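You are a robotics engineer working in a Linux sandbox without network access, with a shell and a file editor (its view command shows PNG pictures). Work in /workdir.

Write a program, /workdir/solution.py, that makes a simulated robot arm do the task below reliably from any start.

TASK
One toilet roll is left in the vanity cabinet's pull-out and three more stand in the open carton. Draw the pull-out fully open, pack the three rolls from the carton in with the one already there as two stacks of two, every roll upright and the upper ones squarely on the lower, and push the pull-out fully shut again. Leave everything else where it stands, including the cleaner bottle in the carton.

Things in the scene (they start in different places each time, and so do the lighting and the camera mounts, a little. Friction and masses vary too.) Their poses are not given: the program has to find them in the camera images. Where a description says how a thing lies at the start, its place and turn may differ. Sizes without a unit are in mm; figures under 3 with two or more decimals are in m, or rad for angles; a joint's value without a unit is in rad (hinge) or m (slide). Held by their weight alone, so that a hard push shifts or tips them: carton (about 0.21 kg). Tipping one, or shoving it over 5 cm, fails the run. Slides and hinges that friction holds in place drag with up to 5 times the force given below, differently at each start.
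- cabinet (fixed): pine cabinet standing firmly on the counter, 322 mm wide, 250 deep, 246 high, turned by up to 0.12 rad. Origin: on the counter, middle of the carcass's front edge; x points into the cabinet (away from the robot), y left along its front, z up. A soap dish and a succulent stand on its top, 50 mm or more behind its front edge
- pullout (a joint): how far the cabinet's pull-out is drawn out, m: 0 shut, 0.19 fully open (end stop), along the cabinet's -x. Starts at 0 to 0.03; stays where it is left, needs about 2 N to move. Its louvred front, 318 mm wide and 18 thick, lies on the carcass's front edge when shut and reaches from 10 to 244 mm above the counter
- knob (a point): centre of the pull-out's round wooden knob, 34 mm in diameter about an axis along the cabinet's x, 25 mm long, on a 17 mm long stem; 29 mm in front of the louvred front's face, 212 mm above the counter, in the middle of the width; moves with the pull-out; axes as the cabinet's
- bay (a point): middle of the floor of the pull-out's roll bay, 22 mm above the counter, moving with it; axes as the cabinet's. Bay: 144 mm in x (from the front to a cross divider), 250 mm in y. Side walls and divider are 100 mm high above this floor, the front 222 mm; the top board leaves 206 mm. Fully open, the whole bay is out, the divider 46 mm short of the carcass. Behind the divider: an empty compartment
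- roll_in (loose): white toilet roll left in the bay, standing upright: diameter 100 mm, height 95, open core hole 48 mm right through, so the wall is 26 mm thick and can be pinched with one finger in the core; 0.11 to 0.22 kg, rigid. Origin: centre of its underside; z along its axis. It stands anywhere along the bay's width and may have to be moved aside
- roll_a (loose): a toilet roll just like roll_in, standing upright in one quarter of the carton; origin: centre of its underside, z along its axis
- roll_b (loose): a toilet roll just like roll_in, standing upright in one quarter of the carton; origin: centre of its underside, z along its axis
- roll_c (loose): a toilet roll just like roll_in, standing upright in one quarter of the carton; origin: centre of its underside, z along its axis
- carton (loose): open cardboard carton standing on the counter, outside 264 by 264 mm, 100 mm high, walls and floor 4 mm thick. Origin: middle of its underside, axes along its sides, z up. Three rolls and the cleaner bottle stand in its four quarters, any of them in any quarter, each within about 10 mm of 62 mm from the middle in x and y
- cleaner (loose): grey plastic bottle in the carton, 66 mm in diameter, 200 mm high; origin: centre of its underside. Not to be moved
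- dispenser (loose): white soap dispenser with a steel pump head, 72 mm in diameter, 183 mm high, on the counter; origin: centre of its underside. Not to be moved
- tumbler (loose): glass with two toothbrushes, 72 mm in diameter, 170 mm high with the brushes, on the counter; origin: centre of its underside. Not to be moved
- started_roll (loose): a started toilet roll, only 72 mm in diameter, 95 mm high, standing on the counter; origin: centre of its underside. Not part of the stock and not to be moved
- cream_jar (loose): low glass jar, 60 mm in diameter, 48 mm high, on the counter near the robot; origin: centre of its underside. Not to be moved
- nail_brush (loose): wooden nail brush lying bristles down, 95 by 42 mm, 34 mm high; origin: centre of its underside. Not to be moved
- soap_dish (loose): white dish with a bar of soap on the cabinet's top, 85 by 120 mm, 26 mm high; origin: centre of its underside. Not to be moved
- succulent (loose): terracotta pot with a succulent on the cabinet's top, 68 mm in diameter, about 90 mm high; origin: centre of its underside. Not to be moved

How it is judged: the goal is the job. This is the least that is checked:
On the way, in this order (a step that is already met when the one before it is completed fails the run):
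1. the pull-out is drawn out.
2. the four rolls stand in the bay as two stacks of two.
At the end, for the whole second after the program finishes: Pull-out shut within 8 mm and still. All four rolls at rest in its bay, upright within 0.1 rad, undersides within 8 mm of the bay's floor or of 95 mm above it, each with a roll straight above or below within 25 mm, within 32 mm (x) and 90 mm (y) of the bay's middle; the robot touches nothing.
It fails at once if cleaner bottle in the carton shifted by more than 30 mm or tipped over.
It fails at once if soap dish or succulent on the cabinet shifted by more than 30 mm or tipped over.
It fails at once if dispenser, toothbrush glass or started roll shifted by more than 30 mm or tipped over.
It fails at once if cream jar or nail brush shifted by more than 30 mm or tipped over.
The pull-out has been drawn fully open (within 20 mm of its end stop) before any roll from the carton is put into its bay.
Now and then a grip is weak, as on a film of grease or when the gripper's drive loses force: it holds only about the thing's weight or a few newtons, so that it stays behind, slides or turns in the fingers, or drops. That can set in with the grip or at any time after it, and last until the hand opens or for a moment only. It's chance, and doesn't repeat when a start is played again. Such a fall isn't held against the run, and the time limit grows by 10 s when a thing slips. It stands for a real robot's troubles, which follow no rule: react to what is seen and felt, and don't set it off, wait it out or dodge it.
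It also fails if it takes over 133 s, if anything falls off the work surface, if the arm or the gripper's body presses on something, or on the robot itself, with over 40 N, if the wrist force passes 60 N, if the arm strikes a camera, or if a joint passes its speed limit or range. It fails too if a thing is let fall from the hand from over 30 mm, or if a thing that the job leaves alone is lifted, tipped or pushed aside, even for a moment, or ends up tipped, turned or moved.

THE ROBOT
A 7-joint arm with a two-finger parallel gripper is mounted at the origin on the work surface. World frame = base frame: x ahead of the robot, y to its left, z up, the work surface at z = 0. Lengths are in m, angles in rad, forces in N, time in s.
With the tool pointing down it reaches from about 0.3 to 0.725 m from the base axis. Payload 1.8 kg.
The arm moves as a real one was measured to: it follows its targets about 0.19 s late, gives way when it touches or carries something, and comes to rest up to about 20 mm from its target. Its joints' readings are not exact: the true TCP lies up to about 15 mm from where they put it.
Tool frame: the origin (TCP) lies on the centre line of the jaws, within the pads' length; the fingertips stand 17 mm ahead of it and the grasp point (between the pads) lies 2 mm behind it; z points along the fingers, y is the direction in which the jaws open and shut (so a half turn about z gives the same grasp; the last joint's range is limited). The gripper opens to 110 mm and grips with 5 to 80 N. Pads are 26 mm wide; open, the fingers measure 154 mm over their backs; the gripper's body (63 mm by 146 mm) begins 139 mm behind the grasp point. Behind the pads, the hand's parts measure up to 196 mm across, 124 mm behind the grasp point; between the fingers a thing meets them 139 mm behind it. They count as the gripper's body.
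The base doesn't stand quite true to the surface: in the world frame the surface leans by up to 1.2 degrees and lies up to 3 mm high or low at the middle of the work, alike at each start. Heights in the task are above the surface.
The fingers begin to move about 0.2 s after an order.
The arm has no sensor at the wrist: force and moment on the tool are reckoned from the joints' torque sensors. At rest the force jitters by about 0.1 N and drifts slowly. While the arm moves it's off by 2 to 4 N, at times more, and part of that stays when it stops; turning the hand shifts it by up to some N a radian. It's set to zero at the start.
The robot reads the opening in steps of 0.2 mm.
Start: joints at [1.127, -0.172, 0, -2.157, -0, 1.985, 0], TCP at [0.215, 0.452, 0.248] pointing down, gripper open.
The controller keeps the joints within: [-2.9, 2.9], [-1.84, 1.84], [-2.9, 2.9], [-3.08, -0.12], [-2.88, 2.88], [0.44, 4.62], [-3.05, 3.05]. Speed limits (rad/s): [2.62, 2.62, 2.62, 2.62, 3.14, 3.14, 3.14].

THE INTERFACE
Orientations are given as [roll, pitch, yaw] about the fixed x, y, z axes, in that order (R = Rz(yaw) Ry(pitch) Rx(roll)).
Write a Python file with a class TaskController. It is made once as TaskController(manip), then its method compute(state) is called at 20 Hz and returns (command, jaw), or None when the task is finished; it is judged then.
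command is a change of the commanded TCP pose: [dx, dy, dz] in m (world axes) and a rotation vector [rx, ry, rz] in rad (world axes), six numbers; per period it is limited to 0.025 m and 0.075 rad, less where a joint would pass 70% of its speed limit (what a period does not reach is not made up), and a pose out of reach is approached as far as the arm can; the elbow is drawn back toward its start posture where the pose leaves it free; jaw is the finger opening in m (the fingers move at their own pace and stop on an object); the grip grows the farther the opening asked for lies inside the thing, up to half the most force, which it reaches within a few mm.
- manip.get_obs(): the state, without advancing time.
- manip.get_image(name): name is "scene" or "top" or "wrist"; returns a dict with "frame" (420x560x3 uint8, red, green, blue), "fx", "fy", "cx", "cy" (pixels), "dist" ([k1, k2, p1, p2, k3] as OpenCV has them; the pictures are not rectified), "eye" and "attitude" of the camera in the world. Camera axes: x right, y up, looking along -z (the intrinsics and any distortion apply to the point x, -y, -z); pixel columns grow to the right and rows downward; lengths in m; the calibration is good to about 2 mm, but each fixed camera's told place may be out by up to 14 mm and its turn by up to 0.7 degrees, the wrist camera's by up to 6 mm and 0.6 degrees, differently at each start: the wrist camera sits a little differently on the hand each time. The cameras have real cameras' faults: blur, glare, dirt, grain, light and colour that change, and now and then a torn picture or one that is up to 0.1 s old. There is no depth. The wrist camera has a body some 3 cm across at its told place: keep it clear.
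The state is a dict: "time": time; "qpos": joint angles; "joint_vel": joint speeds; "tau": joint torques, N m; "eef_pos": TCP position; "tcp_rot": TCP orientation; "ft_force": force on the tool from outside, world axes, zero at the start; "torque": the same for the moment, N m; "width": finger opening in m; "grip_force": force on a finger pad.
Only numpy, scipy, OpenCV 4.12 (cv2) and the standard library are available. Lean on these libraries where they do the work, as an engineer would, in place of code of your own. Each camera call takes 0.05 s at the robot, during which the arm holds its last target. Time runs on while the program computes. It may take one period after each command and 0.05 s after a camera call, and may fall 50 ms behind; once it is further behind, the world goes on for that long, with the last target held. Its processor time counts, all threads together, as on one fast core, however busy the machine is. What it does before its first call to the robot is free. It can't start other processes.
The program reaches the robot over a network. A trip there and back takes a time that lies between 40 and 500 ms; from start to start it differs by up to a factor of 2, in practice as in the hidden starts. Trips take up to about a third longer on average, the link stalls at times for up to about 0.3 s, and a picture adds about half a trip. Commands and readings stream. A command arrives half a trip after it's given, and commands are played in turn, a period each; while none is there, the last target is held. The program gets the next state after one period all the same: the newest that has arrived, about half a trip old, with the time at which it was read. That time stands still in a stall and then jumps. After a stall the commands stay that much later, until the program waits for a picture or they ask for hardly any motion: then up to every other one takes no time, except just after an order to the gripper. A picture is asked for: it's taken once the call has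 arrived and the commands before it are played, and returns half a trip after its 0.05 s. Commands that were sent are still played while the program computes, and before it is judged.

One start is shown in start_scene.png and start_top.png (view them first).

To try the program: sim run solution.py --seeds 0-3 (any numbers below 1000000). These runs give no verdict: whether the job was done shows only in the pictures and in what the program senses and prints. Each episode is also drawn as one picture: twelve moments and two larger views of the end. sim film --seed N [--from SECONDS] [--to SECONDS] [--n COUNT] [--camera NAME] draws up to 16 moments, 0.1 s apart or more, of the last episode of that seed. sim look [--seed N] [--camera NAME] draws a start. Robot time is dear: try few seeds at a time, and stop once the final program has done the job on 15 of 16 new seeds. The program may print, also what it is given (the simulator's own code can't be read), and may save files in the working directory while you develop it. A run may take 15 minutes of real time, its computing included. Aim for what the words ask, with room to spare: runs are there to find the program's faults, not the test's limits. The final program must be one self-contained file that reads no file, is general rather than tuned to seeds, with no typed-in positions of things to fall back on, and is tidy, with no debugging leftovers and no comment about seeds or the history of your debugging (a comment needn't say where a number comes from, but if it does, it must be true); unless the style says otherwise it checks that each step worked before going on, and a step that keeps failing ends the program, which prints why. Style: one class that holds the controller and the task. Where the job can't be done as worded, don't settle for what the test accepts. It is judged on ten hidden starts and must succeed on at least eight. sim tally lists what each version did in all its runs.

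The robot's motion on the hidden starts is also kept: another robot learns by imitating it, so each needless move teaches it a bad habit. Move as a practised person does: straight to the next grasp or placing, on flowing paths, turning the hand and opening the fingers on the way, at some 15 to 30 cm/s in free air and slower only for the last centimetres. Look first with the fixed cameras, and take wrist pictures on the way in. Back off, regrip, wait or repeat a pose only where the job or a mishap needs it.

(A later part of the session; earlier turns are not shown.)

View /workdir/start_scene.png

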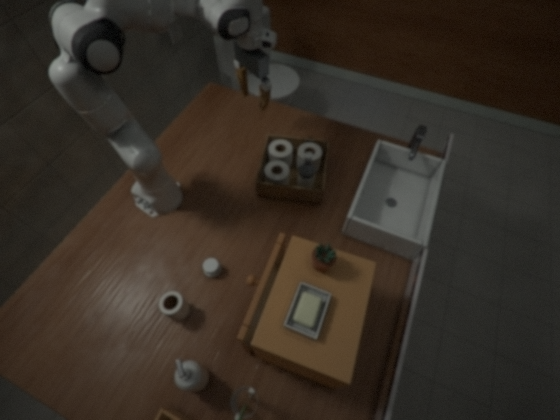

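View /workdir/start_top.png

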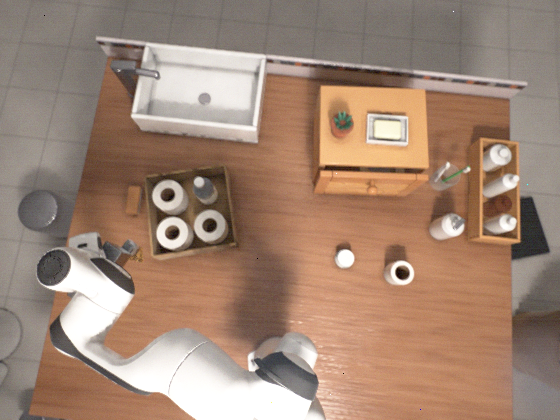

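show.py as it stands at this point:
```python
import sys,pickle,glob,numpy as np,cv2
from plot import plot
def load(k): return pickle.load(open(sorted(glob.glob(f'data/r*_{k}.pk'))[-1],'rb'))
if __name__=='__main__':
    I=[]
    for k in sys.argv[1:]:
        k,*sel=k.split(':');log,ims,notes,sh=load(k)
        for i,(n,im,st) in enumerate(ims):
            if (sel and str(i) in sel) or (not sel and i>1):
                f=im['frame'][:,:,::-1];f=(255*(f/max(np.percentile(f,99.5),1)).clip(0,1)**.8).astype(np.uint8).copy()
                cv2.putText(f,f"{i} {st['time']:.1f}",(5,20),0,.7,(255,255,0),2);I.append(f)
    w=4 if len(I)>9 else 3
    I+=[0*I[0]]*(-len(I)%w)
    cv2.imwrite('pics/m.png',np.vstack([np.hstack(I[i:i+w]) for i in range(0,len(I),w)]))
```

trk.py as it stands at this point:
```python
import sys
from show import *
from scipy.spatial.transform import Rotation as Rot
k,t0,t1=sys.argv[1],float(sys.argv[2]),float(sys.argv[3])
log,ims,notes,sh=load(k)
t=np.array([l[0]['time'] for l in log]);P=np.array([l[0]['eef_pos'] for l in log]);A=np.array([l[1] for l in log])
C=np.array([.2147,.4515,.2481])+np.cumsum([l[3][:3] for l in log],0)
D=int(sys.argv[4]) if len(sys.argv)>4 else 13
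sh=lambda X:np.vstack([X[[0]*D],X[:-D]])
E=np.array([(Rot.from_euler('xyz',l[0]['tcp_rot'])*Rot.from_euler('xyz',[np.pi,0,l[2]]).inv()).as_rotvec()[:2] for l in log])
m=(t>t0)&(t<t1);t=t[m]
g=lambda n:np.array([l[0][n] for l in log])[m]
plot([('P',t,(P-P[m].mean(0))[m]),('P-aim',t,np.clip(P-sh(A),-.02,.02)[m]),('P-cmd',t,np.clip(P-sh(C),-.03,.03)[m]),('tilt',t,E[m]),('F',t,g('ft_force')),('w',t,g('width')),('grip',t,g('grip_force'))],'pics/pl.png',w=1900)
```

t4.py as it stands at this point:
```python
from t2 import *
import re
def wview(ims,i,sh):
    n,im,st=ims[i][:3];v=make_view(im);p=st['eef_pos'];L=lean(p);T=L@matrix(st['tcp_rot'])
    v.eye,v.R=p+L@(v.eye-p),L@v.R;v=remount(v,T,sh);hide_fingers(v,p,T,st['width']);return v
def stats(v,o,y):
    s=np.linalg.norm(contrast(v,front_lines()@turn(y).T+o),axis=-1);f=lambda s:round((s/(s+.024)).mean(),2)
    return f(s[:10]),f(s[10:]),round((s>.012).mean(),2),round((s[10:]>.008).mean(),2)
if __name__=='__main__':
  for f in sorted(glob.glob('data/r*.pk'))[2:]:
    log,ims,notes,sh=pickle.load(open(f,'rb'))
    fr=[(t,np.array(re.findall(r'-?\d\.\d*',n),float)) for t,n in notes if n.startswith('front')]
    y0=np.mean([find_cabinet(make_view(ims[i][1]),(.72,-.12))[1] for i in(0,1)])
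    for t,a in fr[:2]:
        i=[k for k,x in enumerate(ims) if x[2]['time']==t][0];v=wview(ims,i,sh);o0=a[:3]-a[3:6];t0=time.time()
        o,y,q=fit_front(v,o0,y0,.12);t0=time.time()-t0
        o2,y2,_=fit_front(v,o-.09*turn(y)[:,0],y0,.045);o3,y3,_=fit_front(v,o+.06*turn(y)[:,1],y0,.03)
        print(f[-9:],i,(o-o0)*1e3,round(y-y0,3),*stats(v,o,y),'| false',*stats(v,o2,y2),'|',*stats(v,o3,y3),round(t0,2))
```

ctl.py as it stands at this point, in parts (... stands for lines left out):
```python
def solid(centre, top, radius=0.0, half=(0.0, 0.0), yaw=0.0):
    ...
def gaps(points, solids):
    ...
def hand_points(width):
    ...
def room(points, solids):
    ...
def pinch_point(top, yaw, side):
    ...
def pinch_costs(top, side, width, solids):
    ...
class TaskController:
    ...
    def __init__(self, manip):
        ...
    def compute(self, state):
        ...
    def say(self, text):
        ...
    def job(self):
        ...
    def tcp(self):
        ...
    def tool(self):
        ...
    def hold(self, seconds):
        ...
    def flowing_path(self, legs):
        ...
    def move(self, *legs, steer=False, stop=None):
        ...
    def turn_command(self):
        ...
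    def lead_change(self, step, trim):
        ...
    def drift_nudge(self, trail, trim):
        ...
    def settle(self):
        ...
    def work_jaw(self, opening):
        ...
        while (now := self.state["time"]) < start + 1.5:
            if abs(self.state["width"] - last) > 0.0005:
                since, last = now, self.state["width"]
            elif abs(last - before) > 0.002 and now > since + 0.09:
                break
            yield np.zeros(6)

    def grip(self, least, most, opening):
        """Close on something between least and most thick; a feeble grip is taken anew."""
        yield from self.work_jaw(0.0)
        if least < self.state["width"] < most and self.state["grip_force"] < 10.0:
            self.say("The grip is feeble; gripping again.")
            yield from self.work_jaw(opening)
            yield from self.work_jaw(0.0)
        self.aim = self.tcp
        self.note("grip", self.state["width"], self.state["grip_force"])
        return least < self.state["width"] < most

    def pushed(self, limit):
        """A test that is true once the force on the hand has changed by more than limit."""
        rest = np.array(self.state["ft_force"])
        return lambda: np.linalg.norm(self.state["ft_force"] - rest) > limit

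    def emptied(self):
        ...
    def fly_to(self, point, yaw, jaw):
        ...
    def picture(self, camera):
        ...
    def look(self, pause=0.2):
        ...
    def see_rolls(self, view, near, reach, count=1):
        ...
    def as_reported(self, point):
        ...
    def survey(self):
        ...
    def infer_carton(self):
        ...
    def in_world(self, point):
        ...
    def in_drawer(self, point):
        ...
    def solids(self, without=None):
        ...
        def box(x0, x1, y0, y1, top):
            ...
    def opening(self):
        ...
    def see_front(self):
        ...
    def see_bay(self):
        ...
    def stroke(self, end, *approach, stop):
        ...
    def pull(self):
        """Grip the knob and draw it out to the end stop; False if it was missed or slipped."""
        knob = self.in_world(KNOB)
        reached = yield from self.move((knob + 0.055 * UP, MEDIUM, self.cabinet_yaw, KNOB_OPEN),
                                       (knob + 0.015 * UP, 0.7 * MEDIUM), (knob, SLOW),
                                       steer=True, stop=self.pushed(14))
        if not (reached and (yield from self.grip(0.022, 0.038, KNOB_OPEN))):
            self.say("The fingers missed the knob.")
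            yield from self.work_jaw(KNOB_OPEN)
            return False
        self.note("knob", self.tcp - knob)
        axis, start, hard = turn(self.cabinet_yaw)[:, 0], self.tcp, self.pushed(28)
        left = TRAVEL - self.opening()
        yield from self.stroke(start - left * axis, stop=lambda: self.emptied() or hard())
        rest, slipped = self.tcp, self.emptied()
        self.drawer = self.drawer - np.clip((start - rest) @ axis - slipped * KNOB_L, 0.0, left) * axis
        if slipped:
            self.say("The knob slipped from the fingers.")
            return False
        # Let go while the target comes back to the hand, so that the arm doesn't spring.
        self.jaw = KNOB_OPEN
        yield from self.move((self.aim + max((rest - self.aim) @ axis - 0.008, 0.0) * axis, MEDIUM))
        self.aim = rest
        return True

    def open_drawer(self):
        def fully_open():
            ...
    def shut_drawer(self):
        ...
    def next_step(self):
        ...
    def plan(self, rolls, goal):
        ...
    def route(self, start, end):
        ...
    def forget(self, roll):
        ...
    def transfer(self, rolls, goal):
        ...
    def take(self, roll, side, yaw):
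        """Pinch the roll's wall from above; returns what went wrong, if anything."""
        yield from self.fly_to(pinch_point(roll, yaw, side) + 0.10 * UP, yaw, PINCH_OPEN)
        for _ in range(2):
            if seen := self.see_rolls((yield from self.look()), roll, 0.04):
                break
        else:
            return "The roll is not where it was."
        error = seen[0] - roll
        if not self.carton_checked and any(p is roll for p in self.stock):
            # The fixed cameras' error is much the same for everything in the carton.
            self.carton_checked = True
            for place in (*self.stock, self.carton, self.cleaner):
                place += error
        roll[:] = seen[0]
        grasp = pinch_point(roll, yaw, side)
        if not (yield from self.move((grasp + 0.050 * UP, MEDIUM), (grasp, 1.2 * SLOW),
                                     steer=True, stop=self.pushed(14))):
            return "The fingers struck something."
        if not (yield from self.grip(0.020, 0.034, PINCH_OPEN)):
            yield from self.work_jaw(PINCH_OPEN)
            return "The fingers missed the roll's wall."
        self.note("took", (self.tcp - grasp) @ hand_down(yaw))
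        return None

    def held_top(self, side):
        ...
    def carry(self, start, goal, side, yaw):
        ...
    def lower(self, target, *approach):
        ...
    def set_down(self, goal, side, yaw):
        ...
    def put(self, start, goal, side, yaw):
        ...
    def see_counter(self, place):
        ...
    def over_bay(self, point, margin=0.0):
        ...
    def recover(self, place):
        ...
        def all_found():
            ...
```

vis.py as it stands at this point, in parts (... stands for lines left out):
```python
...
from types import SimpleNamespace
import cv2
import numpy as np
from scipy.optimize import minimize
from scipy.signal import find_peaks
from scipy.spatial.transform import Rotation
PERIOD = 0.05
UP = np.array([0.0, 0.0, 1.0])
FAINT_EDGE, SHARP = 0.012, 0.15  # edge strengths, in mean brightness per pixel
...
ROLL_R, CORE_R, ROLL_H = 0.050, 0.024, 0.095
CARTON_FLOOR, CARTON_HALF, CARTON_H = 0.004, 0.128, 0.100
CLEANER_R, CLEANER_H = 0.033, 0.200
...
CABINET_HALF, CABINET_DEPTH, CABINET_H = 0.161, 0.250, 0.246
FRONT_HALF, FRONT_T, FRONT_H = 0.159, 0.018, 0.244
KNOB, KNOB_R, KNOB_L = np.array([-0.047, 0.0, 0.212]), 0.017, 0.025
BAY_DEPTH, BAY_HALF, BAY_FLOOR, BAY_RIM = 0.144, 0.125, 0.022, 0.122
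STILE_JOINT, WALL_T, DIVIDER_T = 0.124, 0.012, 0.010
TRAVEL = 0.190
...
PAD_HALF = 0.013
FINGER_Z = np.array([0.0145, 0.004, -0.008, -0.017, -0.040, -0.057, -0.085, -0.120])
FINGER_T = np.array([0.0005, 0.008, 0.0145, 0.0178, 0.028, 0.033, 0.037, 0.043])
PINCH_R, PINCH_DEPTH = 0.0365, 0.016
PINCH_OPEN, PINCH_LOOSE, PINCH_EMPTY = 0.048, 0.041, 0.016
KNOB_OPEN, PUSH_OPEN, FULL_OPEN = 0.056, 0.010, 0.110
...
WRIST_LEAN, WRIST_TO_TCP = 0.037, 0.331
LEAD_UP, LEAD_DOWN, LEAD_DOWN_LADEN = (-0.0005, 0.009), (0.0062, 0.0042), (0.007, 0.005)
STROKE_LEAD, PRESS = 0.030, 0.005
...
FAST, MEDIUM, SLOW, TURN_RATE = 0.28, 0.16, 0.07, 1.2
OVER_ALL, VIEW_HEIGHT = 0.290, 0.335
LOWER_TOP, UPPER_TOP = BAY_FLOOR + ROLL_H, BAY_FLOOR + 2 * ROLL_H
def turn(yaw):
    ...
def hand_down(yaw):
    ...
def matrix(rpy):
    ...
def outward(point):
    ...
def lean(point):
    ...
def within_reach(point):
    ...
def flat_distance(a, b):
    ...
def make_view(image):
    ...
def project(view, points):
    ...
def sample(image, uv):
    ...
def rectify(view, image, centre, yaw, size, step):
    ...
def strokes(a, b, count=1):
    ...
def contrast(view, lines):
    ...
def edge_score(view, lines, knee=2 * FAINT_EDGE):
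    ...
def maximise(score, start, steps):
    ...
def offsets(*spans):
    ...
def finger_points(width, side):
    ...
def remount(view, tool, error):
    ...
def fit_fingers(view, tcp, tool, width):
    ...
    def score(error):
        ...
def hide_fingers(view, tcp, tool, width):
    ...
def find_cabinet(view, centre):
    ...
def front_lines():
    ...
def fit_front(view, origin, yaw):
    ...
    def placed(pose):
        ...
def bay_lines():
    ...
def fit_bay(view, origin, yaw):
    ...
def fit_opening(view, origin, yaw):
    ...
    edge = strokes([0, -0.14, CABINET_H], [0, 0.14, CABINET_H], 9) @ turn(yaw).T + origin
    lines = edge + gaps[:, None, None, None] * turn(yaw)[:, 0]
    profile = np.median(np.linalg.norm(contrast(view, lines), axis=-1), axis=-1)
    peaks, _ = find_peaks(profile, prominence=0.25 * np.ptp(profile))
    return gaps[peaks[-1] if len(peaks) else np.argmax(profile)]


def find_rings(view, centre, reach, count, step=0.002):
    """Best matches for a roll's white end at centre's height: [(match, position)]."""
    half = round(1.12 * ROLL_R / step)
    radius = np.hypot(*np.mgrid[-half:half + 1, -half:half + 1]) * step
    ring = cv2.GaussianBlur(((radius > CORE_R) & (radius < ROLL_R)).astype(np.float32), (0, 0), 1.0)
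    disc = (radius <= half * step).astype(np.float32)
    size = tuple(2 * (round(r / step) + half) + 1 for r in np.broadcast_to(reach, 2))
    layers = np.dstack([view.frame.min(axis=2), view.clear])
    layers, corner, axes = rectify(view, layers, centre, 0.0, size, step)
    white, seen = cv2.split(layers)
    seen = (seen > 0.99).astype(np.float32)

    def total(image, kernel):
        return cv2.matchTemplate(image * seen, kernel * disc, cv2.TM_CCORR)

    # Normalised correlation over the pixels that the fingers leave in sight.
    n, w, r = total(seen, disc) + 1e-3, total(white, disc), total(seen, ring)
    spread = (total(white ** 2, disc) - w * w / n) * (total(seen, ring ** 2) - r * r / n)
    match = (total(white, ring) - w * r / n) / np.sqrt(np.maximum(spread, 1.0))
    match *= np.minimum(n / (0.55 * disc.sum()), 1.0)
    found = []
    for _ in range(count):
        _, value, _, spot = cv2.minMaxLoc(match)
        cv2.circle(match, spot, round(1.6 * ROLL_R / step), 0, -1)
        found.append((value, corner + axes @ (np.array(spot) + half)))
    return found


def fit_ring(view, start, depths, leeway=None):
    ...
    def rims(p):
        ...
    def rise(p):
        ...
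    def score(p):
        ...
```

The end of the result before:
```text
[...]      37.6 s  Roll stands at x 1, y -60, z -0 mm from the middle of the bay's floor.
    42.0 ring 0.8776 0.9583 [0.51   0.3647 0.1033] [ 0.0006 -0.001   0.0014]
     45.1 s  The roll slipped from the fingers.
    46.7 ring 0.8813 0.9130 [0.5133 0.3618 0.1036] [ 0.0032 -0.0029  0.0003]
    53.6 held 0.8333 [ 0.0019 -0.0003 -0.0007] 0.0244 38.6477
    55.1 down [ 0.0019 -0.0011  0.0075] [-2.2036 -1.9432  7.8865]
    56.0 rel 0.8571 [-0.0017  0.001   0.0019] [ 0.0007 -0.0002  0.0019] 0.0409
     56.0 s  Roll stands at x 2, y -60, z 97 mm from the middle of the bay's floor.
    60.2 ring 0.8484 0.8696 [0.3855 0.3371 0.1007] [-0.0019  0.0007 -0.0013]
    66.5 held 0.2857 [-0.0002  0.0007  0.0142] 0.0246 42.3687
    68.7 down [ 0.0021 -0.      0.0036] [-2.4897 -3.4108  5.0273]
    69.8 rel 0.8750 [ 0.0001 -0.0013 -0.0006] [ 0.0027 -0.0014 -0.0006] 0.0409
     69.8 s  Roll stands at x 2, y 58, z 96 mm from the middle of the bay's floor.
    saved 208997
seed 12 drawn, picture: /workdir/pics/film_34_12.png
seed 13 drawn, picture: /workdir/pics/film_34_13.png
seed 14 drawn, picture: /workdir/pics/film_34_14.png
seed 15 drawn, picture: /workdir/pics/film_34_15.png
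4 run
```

```bash
cd /workdir; python3 show.py 227236:7:8:9:10 208997:7:8:9:15:16; sim film --seed 14 --from 25.4 --to 28.4 --n 12; cat > gf.py <<'E'
from show import *
for f in sorted(glob.glob('data/r*.pk'))[2:]:
    log,ims,notes,sh=pickle.load(open(f,'rb'));t0=None
    g=np.array([l[0]['grip_force'] for l in log]);w=np.array([l[0]['width'] for l in log]);t=np.array([l[0]['time'] for l in log]);j=np.array([l[4] for l in log]);z=np.array([l[0]['eef_pos'][2] for l in log])
    on=np.flatnonzero(np.diff((j==0)*1)==1);off=np.flatnonzero(np.diff((j==0)*1)==-1)
    for a,b in zip(on,off):
        m=np.arange(a,b);m=m[w[m]<.033]
        if len(m) and (g[m[2:]].min()<20 or w[m].min()<.02):
            k=m[np.r_[True,(np.abs(np.diff(g[m]))>4)|(np.abs(np.diff(w[m]))>.002)]]
            print(f[-9:],f'{t[m[0]]:.1f}',' '.join(f'[{t[i]-t[m[0]]:.2f} g{g[i]:.0f} w{w[i]*1e3:.0f} z{(z[i]-z[m[0]])*1e3:.0f}]' for i in k[:7]))
E
python3 gf.py
```

View /workdir/pics/m.png

```text
picture: /workdir/pics/part_0_14.png
212637.pk 6.7 [0.00 g40 w29 z0] [1.14 g1 w32 z-0]
234676.pk 7.7 [0.00 g40 w29 z0] [1.30 g7 w30 z-0]
212637.pk 6.6 [0.00 g10 w30 z0] [0.03 g40 w29 z-0] [1.14 g1 w32 z-0] [1.45 g0 w14 z-2] [1.50 g0 w5 z-1] [1.54 g0 w2 z-1]
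212637.pk 35.3 [0.00 g38 w27 z0] [0.21 g16 w26 z-0] [0.60 g2 w29 z-0] [1.35 g0 w12 z126] [1.41 g0 w3 z138]
212637.pk 55.1 [0.00 g36 w26 z0] [2.34 g7 w27 z246] [2.39 g2 w29 z246] [3.13 g7 w29 z245] [3.20 g36 w25 z245]
199769.pk 7.3 [0.00 g40 w29 z0] [1.48 g0 w31 z-4] [1.52 g0 w19 z-4] [1.61 g0 w3 z-4]
199769.pk 38.3 [0.00 g39 w26 z0] [0.76 g18 w26 z0] [0.79 g1 w29 z0] [1.50 g0 w22 z118] [1.56 g0 w7 z128] [1.60 g0 w3 z134] [1.66 g0 w1 z141]
199769.pk 46.1 [0.00 g37 w26 z0] [0.14 g44 w25 z-0] [0.19 g9 w27 z0] [1.13 g5 w23 z32] [1.19 g0 w7 z45] [1.25 g0 w2 z59]
199769.pk 53.3 [0.00 g35 w25 z0] [2.67 g1 w29 z152] [3.22 g33 w25 z152] [3.27 g37 w25 z152]
199769.pk 68.0 [0.00 g4 w28 z0] [0.04 g41 w25 z-0] [5.49 g33 w25 z186] [5.54 g15 w26 z180] [5.60 g41 w25 z173]
234676.pk 7.7 [0.00 g40 w29 z0] [1.52 g0 w29 z-2] [1.60 g0 w8 z-2] [1.63 g0 w4 z-1] [1.67 g0 w2 z-1]
234676.pk 32.4 [0.00 g47 w26 z0] [0.80 g26 w26 z-0] [0.85 g1 w29 z0] [1.55 g0 w19 z120] [1.59 g0 w8 z129] [1.65 g0 w2 z141]
234676.pk 40.1 [0.00 g38 w26 z0] [1.95 g12 w26 z209] [1.99 g41 w24 z215]
234676.pk 54.9 [0.00 g41 w25 z0] [0.16 g34 w25 z-0] [0.19 g17 w26 z-0] [1.11 g14 w24 z27] [1.15 g0 w13 z36] [1.20 g0 w4 z48] [1.25 g0 w2 z61]
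227236.pk 23.3 [0.00 g39 w26 z0] [2.49 g0 w31 z153] [3.03 g0 w23 z158] [3.10 g0 w6 z158] [3.14 g0 w2 z158]
232117.pk 24.1 [0.00 g48 w26 z0] [3.15 g0 w31 z228] [3.20 g0 w14 z229] [3.25 g0 w5 z229] [3.29 g0 w2 z229]
211580.pk 23.7 [0.00 g37 w26 z0] [2.50 g0 w32 z150] [3.04 g8 w20 z169] [3.09 g22 w8 z171] [3.15 g15 w3 z170] [3.20 g11 w1 z167]
211580.pk 34.5 [0.00 g43 w26 z0] [0.20 g9 w27 z0] [0.94 g1 w21 z32] [1.00 g0 w6 z45] [1.05 g0 w2 z58]
208997.pk 25.2 [0.00 g46 w26 z0] [0.19 g28 w25 z-0] [1.03 g2 w16 z31] [1.10 g0 w4 z47] [1.14 g0 w2 z57]
208997.pk 43.9 [0.00 g9 w28 z0] [0.04 g37 w25 z0] [0.20 g21 w26 z-0] [0.24 g10 w27 z-0] [1.10 g0 w19 z31] [1.15 g0 w7 z43] [1.20 g0 w2 z55]
```

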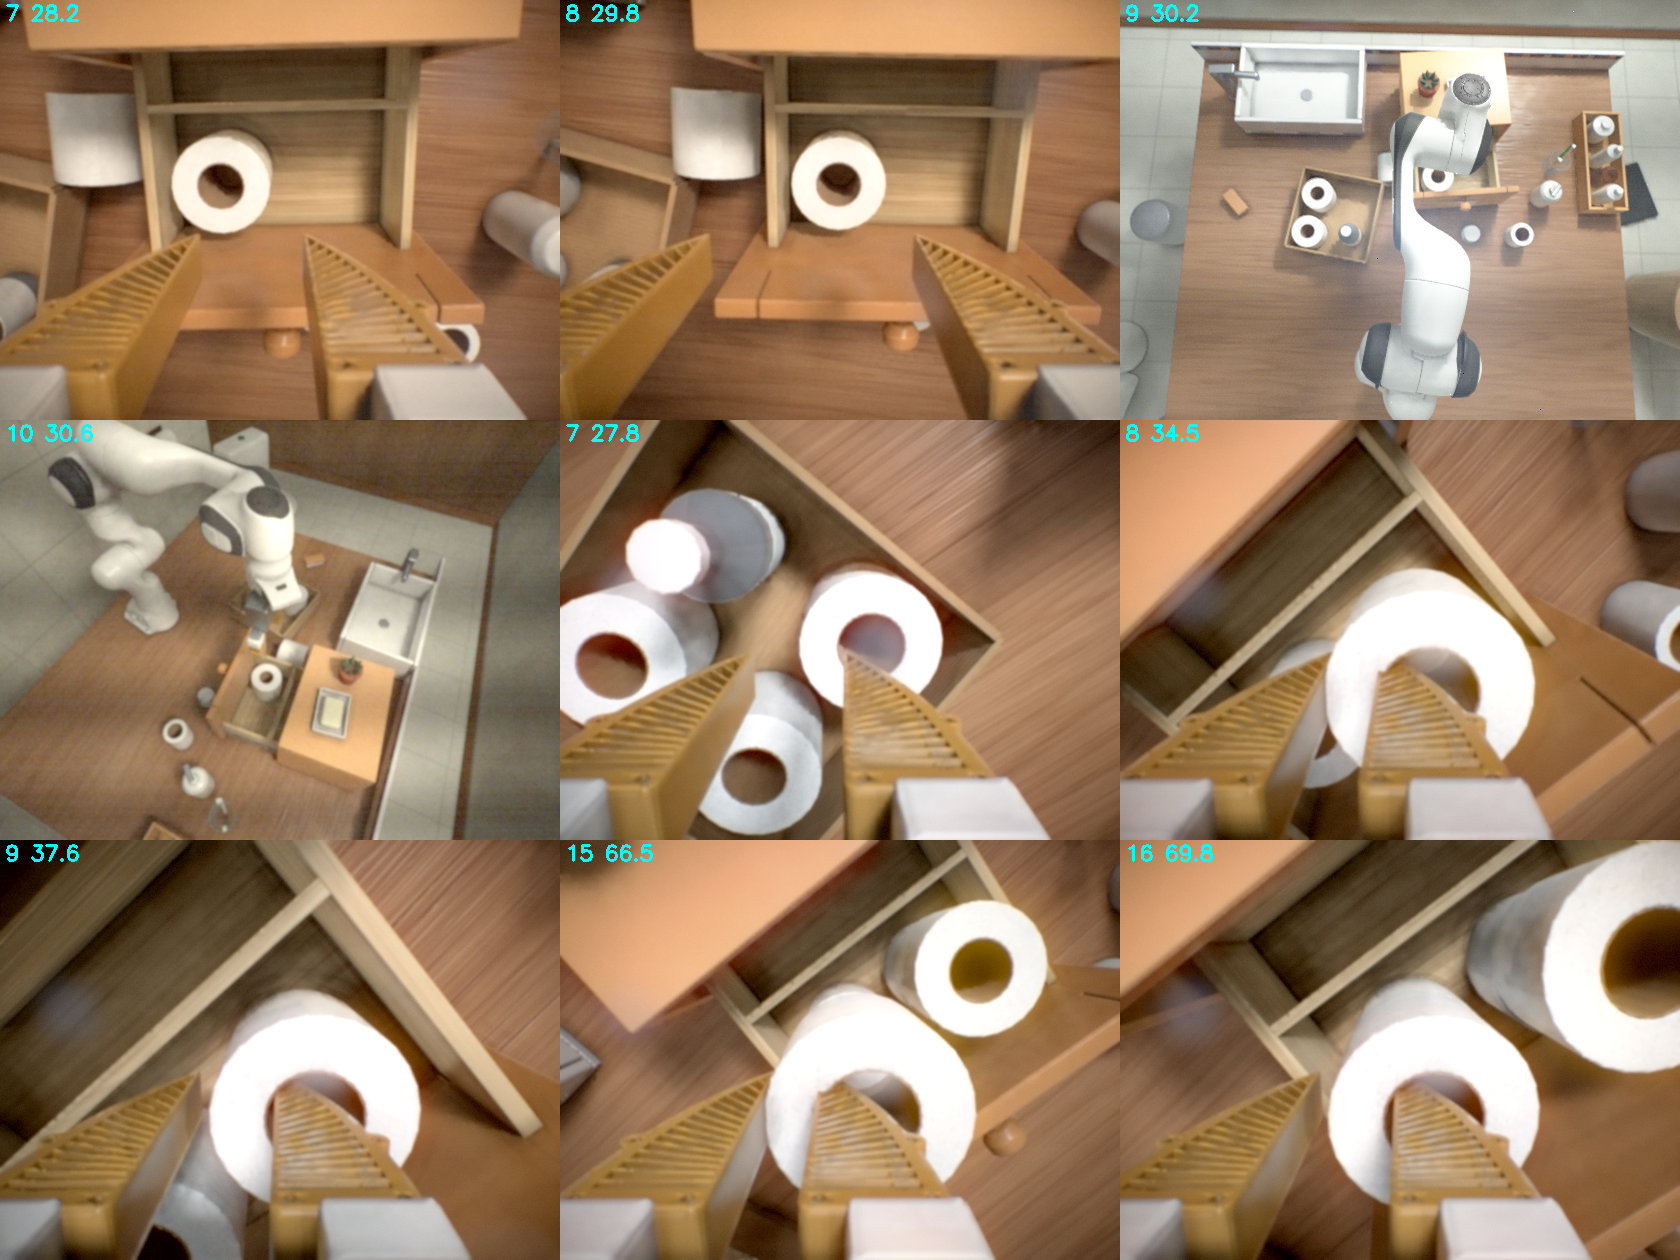

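```bash
cd /workdir; python3 - <<'E'
c=open('ctl.py').read()
a=c.index("    def grip(self");b=c.index("    def pushed")
c=c[:a]+'''    def grip(self, least, most):
        """Close the fingers; True if they hold something between least and most thick."""
        yield from self.work_jaw(0.0)
        self.aim = self.tcp
        self.note("grip", self.state["width"], self.state["grip_force"])
        return least < self.state["width"] < most

'''+c[b:]
c=c.replace("0.038, KNOB_OPEN)","0.038)").replace("0.034, PINCH_OPEN)","0.034)")
open('ctl.py','w').write(c)
E
cat > inj2.py <<'E'

_Dbg = TaskController
class TaskController(_Dbg):
    n = 0
    def set_down(s, goal, side, yaw):
        s.n += 1; y = s.in_drawer(goal)[1]; e = turn(s.cabinet_yaw)
        if s.n == 1: goal = goal + e[:, 1] * (np.sign(y) * .088 - y); print('INJECT rim')
        if s.n == 4: goal = goal + e[:, 0] * .019; print('INJECT askew')
        return (yield from _Dbg.set_down(s, goal, side, yaw))
    def job(s):
        yield from _Dbg.job(s)
        print('before', [s.in_drawer(p) - [0, 0, 0] for p in s.keep]) if 0 else None
        yield from s.pull(); s.packed = []
        yield from s.see_bay()
        print('REOPENED', [(s.in_drawer(p) - [.072, 0, .117]) * 1e3 for p in s.packed])
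E
cat vis.py ctl.py dbg.py inj2.py > dev.py; sim run dev.py --seeds 16-17 | grep -v -E ' (way|plan|took|grip|shift|front|knob|gap|stroke) '
```

```text
seed 16: ran (104.17 s, 0.86 s of it while the program computed)
  peaks (forces smoothed over 0.04 s; joint_speed as a share of its limit): {'wrist_N': 32.54, 'joint_speed': 0.35}
  printed:
    11.7 bay [ 0.4039 -0.1     0.0039] [ 0.0011  0.0002 -0.0009] 12
    11.7 ring 0.9216 1.0000 [ 0.4777 -0.0484  0.1211] [0.0019 0.0542 0.0002]
     11.7 s  Pull-out drawn out 189 mm.
    14.6 ring 0.9305 1.0000 [0.5538 0.2029 0.1009] [0.0051 0.0149 0.0021]
    INJECT rim
    21.3 held 1.0000 [ 0.0001 -0.0014 -0.0012] 0.0260 39.0516
    23.2 down [0.0121 0.0116 0.0816] [-7.3989 11.8799 31.5715]
    24.9 held 0.9167 [ 0.0002 -0.0011 -0.0017] 0.0265 40.6801
    26.8 down [0.0116 0.0119 0.0738] [-5.7163 12.6087 26.4042]
    28.5 held 0.9231 [-0.0005 -0.0006 -0.0011] 0.0267 40.0597
    30.3 down [0.0121 0.0117 0.0805] [-7.7485 10.2091 29.0375]
    34.9 held 1.0000 [-0.0018 -0.0013 -0.0036] 0.0265 40.2519
    37.2 down [ 0.0004 -0.0001  0.004 ] [-5.2132  0.5884  5.1398]
    38.3 rel 0.9333 [0.0019 0.0005 0.0029] [0.0029 0.0004 0.0029] 0.0409
     38.3 s  The roll isn't seen standing in its place in the bay.
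    40.6 ring 0.9290 1.0000 [0.5561 0.2008 0.0992] [-0.0003 -0.0007  0.0022]
    40.6 ring 0.9047 1.0000 [0.4541 0.3483 0.0984] [-0.1023  0.1468  0.0014]
    40.6 ring 0.8891 0.9688 [0.5821 0.3237 0.1022] [0.0257 0.1222 0.0052]
    42.6 ring 0.9148 1.0000 [0.5564 0.202  0.1015] [0.0003 0.0013 0.0023]
    49.4 held 1.0000 [ 0.0002 -0.0012  0.0075] 0.0239 40.3885
    51.7 down [ 0.0031 -0.003   0.0104] [-3.2365  2.2961  6.9476]
    52.6 rel 1.0000 [ 0.0026 -0.0016 -0.0008] [ 0.0056 -0.0041 -0.0008] 0.0409
     52.6 s  Roll stands at x 6, y -64, z -1 mm from the middle of the bay's floor.
    56.5 ring 0.8808 0.9200 [0.583  0.3232 0.1027] [ 0.0009 -0.0004  0.0005]
     59.4 s  The roll slipped from the fingers.
    60.9 ring 0.8806 0.9583 [0.5828 0.3168 0.1033] [-0.0002 -0.0065  0.0006]
    INJECT askew
    67.4 held 1.0000 [-0.0001 -0.0004 -0.0027] 0.0249 35.9722
    68.9 down [ 0.0013 -0.0007  0.0068] [-3.7442  3.7796  1.6789]
    69.8 rel 1.0000 [-0.0047  0.0009  0.004 ] [ 0.0163 -0.0005  0.004 ] 0.0409
     69.8 s  Roll stands at x 22, y -64, z 98 mm from the middle of the bay's floor.
    71.3 ring 0.8612 0.9167 [ 0.4948 -0.1673  0.2158] [-0.0009  0.0003 -0.0035]
    75.1 down [ 0.0015 -0.0008  0.0054] [-4.9146 -1.1553  4.8412]
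    76.0 rel 1.0000 [-0.0007  0.0002  0.0025] [ 0.0016 -0.0006  0.0025] 0.0409
     76.0 s  Roll stands at x 7, y -65, z 97 mm from the middle of the bay's floor.
    79.8 ring 0.8880 1.0000 [0.4551 0.3482 0.101 ] [ 0.0009 -0.0001  0.0026]
    85.5 held 1.0000 [-0.0016  0.0009 -0.0013] 0.0246 40.2033
    87.8 down [ 0.0021 -0.0019  0.0044] [-1.453   0.6752  4.1406]
    88.7 rel 1.0000 [-0.0002  0.0019  0.0031] [0.0024 0.0003 0.0031] 0.0409
     88.7 s  Roll stands at x 2, y 55, z 98 mm from the middle of the bay's floor.
    102.6 bay [ 0.4037 -0.1003  0.0039] [ 0.001   0.0005 -0.0016] 12
    102.6 ring 0.9417 1.0000 [ 0.4552 -0.1681  0.2123] [-0.0204 -0.0652 -0.0037]
    102.6 ring 0.8959 1.0000 [ 0.4547 -0.0479  0.2148] [-0.0209  0.0549 -0.0012]
    REOPENED [array([-18.0949, -65.9293,  91.3216]), array([-22.8669,  54.163 ,  93.8438])]
    saved 200852
seed 17: ran (104.81 s, 0.86 s of it while the program computed)
  peaks (forces smoothed over 0.04 s; joint_speed as a share of its limit): {'wrist_N': 32.73, 'joint_speed': 0.33}
  printed:
    12.4 bay [ 0.4316 -0.2089  0.0053] [ 0.0006  0.0003 -0.0021] 11
    12.4 ring 0.8725 1.0000 [ 0.4938 -0.2207  0.1204] [-0.0098 -0.0103 -0.002 ]
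     12.4 s  Pull-out drawn out 189 mm.
    14.2 ring 0.8937 1.0000 [ 0.4942 -0.2199  0.1222] [0.0004 0.0009 0.0018]
    18.4 down [-0.003   0.004   0.0075] [0.6779 1.3478 6.073 ]
    19.3 rel 0.8571 [ 0.0017 -0.0003  0.0041] [-0.0016  0.0036  0.0041] 0.0409
     19.3 s  Roll stands at x -2, y -57, z 2 mm from the middle of the bay's floor.
    23.2 ring 0.9580 1.0000 [0.4538 0.2339 0.1019] [0.0069 0.0016 0.0031]
    INJECT rim
    29.4 held 1.0000 [ 0.0014 -0.0006 -0.0005] 0.0258 41.7000
    31.2 down [ 0.006  -0.0137  0.0846] [-0.2425 -6.4053 26.167 ]
    32.9 held 0.9167 [ 0.0004 -0.0011 -0.0009] 0.0263 40.9052
    34.7 down [ 0.0075 -0.0112  0.0822] [-2.211  -2.1309 33.5314]
    36.5 held 0.9167 [-0.0005 -0.0013 -0.0002] 0.0267 41.5461
    38.2 down [ 0.0054 -0.0083  0.0779] [-2.3508 -1.5556 31.0126]
    42.6 held 0.9167 [-0.0022 -0.0003 -0.0011] 0.0268 41.9688
    45.0 down [-0.0001  0.0018  0.0049] [1.3219 0.7992 5.2776]
    45.9 rel 1.0000 [0.001  0.0048 0.0006] [0.0011 0.0064 0.0006] 0.0409
     45.9 s  The roll isn't seen standing in its place in the bay.
    48.5 ring 0.9746 1.0000 [0.4582 0.239  0.1008] [0.0029 0.0044 0.0038]
    48.5 ring 0.9175 1.0000 [0.4526 0.1109 0.0967] [-0.0027 -0.1237 -0.0003]
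    48.5 ring 0.8914 1.0000 [0.5743 0.117  0.1012] [ 0.119  -0.1175  0.0042]
    50.6 ring 0.9598 1.0000 [0.4563 0.2393 0.1019] [-0.0019  0.0003  0.0011]
    56.7 held 1.0000 [ 0.0018 -0.0006 -0.0007] 0.0258 41.8857
    58.9 down [-0.0011 -0.0006  0.0034] [0.7701 1.9396 6.1613]
    59.8 rel 1.0000 [ 0.0004  0.0013 -0.0007] [-0.0003  0.0007 -0.0007] 0.0409
     59.8 s  Roll stands at x -0, y 59, z 1 mm from the middle of the bay's floor.
    63.4 ring 0.8993 1.0000 [0.4522 0.1117 0.1017] [-0.0005  0.0008  0.0049]
    INJECT askew
    68.7 held 1.0000 [-0.0025  0.0023 -0.0002] 0.0261 36.6261
    70.2 down [-0.004  -0.0002  0.0042] [ 1.354  -0.477   4.5463]
    71.1 rel 1.0000 [-0.0001  0.0006 -0.0005] [ 0.0152  0.     -0.0005] 0.0409
     71.1 s  Roll stands at x 13, y -57, z 97 mm from the middle of the bay's floor.
    72.8 ring 0.9153 0.9583 [ 0.5138 -0.2679  0.2168] [-0.0019 -0.0002 -0.0021]
    76.5 down [0.0011 0.001  0.0017] [ 3.2103 -1.9125  4.4527]
    77.5 rel 0.9333 [ 0.0008  0.0008 -0.0002] [ 0.0021  0.0017 -0.0002] 0.0409
     77.5 s  Roll stands at x 0, y -56, z 97 mm from the middle of the bay's floor.
    81.0 ring 0.9026 1.0000 [0.5722 0.1172 0.1025] [-0.0021  0.0001  0.0012]
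    86.3 held 0.9231 [-0.001   0.0013 -0.0034] 0.0261 36.1360
    88.5 down [ 0.0003 -0.001   0.0024] [0.8574 1.348  3.8116]
    89.4 rel 1.0000 [-0.0012  0.0009 -0.0013] [-0.0007 -0.0002 -0.0013] 0.0409
     89.4 s  Roll stands at x -1, y 59, z 95 mm from the middle of the bay's floor.
    103.2 bay [ 0.4318 -0.2074  0.0053] [ 0.0008  0.0003 -0.0033] 12
    103.2 ring 0.9635 1.0000 [ 0.4868 -0.1516  0.2156] [-0.017   0.0583 -0.0017]
    103.2 ring 0.9568 1.0000 [ 0.4892 -0.2675  0.2152] [-0.0146 -0.0576 -0.002 ]
    REOPENED [array([-19.0076,  57.6565,  93.3429]), array([-12.6525, -58.1148,  92.9517])]
    saved 230734
seed 16 drawn, picture: /workdir/pics/film_36_16.png
seed 17 drawn, picture: /workdir/pics/film_36_17.png
2 run
```

```bash
cd /workdir; sim film --seed 16 --from 90.5 --to 102 --n 16 --camera scene; python3 trk.py 200852 88 103; python3 -c "
from show import *
print(len(load(200852)[1]),len(load(230734)[1]))"; python3 show.py 200852:19:20:21:22 230734:22:23:24
```

View /workdir/pics/pl.png

View /workdir/pics/m.png

```text
picture: /workdir/pics/part_1_16.png
25 26
```

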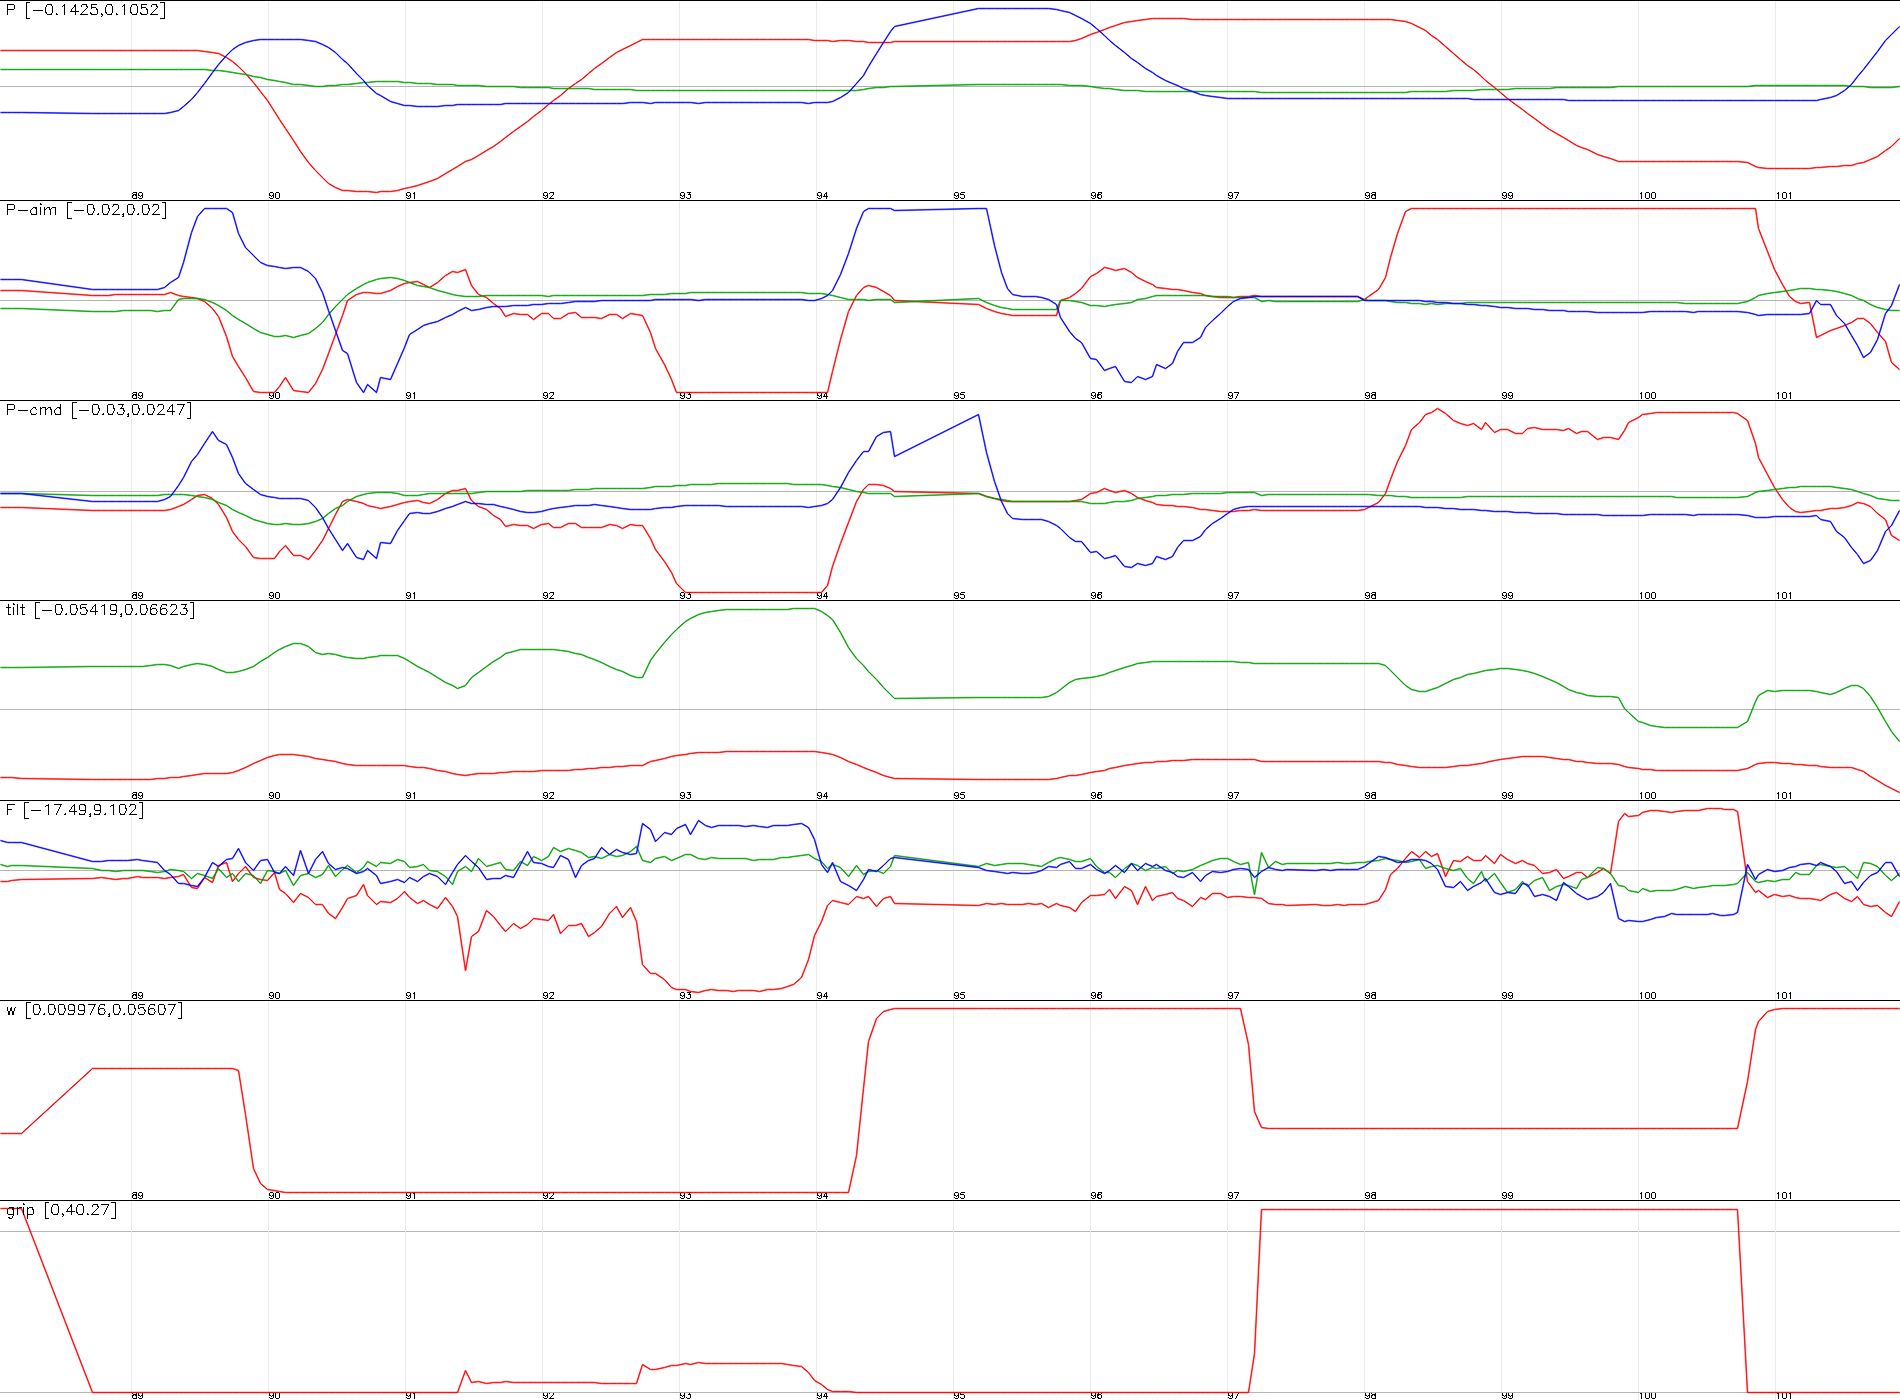

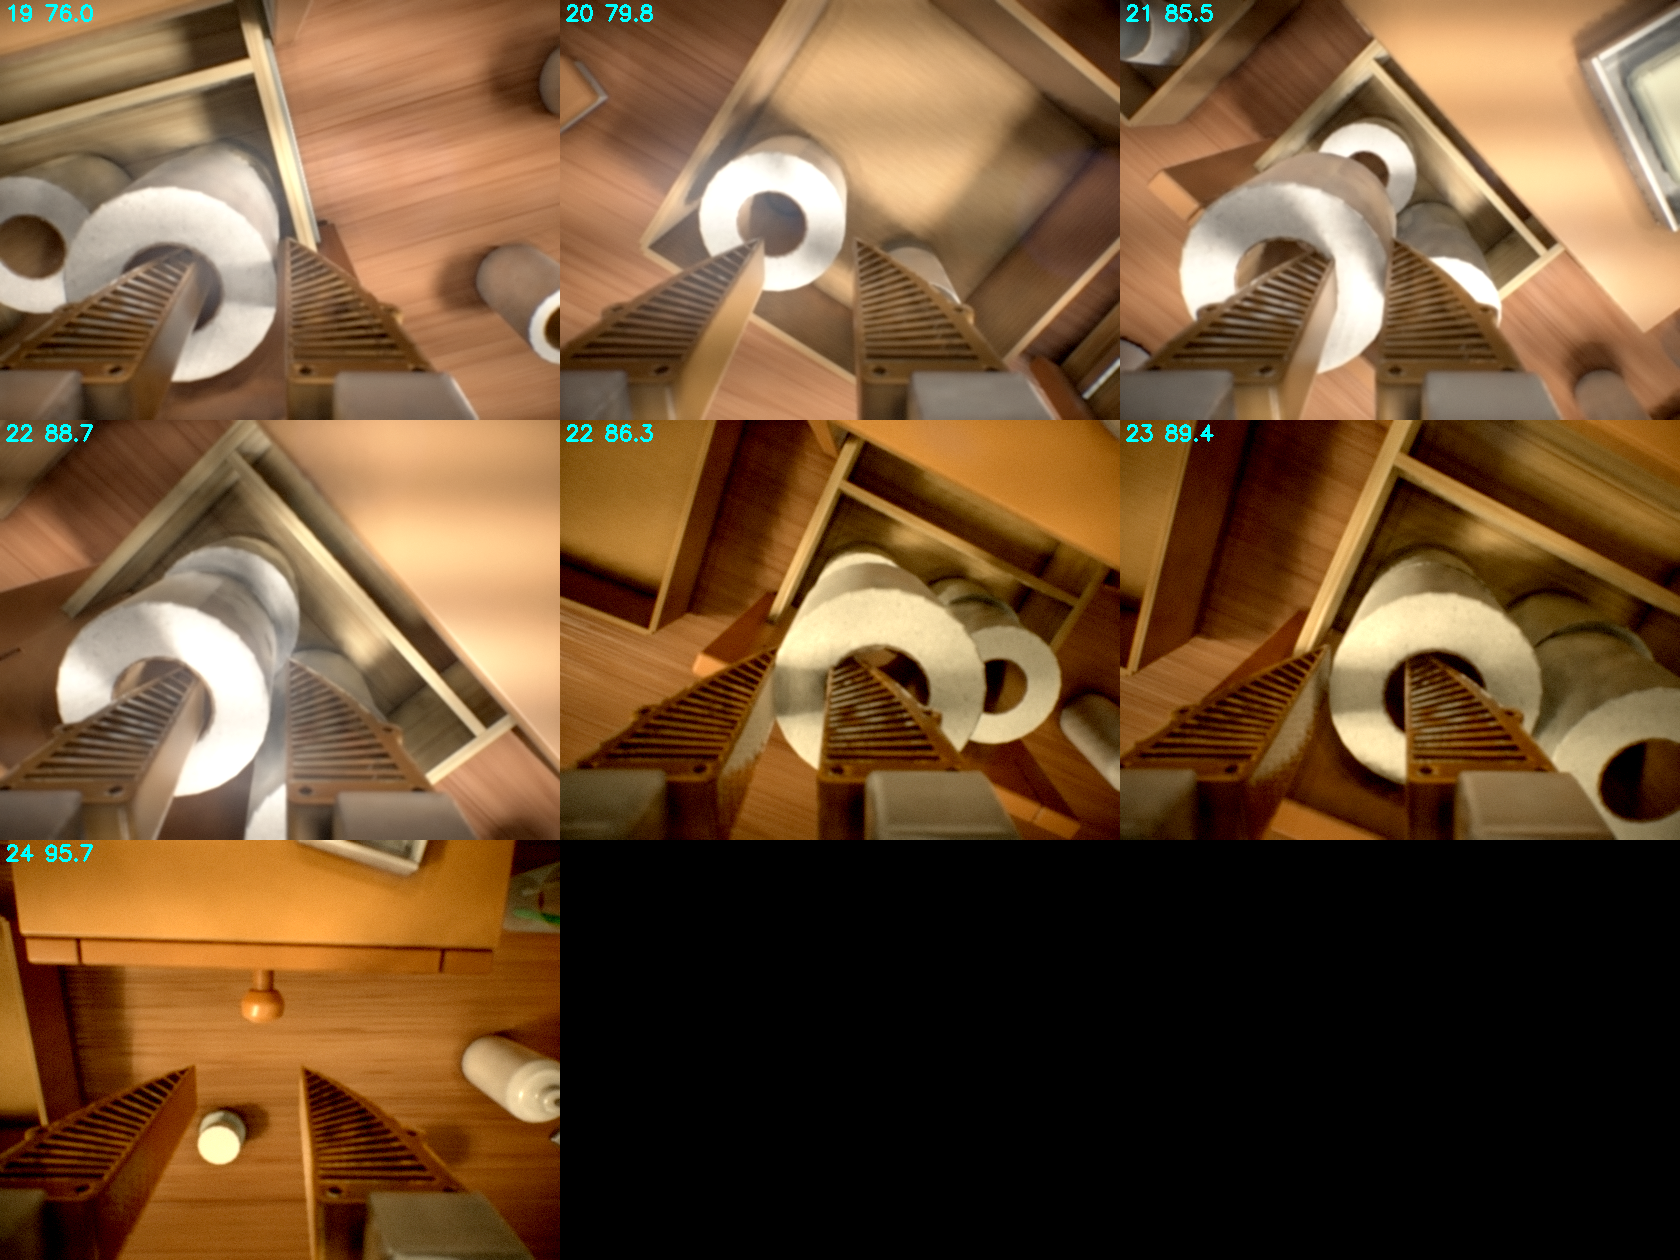

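```bash
cd /workdir; python3 - <<'E'
s=open('vis.py').read()
a=s.index("def find_rings")
s=s[:a]+'''def fit_slide(view, origin, yaw):
    """How far the pull-out has slid in from origin, and how clearly the divider's bright top shows it."""
    slides = np.arange(-0.008, 0.045, 0.0005)
    lines = bay_lines()[:12] @ turn(yaw).T + origin + slides[:, None, None, None] * turn(yaw)[:, 0]
    steps = contrast(view, lines).mean(axis=-1)
    band = np.maximum(np.minimum(-steps[:, :6], steps[:, 6:]), 0)
    clearness = (band / (band + 2 * FAINT_EDGE)).mean(axis=1)
    return slides[np.argmax(clearness)], clearness.max()


'''+s[a:]
open('vis.py','w').write(s)
E
cat > t5.py <<'E'
from t4 import *
for f in sorted(glob.glob('data/r*.pk'))[6:]:
    log,ims,notes,sh=pickle.load(open(f,'rb'))
    num=lambda n:np.array(re.findall(r'-?\d\.\d*',n),float)
    b=[(t,num(n)) for t,n in notes if n.startswith('bay')]
    if not b: continue
    y=[num(n)[6] for t,n in notes if n.startswith('front') and t<b[0][0]][-1];out=[]
    for t,n in notes:
        if n[:4] in('held','rel '):
            i=[k for k,x in enumerate(ims) if x[2]['time']==t][0]
            if flat_distance(ims[i][2]['eef_pos'],b[0][1])>.2: continue
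            s,q=fit_slide(wview(ims,i,sh),b[0][1][:3],y);out.append(f'{n[0]}{s*1e3:5.1f}/{q:.2f}')
    print(f[-9:],*out)
E
python3 t5.py
```

```text
189409.pk h -8.0/0.18 r -8.0/0.17 h  8.0/0.14 r  4.0/0.12 h  8.0/0.12 r 12.5/0.16
208222.pk r 20.5/0.20 h 18.0/0.21 r  8.5/0.20 h  7.5/0.18 r  5.5/0.14 h 11.5/0.20 r 13.0/0.17
231502.pk r -8.0/0.25 h  5.5/0.14 r  7.0/0.14 h  8.0/0.10 r 44.5/0.15 h 38.0/0.28 r  9.5/0.29
227491.pk r  5.5/0.14 h 15.0/0.23 r 40.0/0.09 h  7.5/0.36 r  8.5/0.27 h 18.5/0.13 r  5.5/0.11
212637.pk h  4.5/0.30 r  5.5/0.15 h  8.5/0.10 r  5.5/0.17 h -7.5/0.30 r 13.5/0.29
199769.pk h 11.5/0.30 r 18.0/0.17 h 10.5/0.11 r  9.5/0.09 h 11.5/0.16 r  9.5/0.09
234676.pk r 13.0/0.13 h  5.5/0.25 r 44.5/0.20 h  4.0/0.16 r  9.5/0.06 h  7.0/0.14 r 11.5/0.15
227236.pk r 11.5/0.11
232117.pk r  6.5/0.28 h  5.0/0.37 r  8.0/0.21 h  4.5/0.29 r  4.0/0.20 h  7.0/0.42 r  8.5/0.23
211580.pk r -7.0/0.35 h -8.0/0.28 r -8.0/0.37 h -6.0/0.46 r -5.5/0.44
208997.pk r -6.5/0.29 h -8.0/0.21 r 43.5/0.19 h -7.5/0.16 r 44.5/0.15 h -8.0/0.33 r -8.0/0.30
230734.pk r  3.5/0.11 h 12.5/0.19 h 11.5/0.19 h 23.0/0.24 h 22.0/0.25 r 24.5/0.15 h 26.5/0.17 r 18.5/0.15 r 17.5/0.14 h 22.5/0.17 r 29.0/0.28
200852.pk h  9.5/0.37 h 17.5/0.34 h 30.0/0.37 h 41.0/0.33 r 16.5/0.23 h 35.5/0.27 r 31.5/0.22 r 35.0/0.25 h 36.5/0.79 r 34.0/0.38
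```

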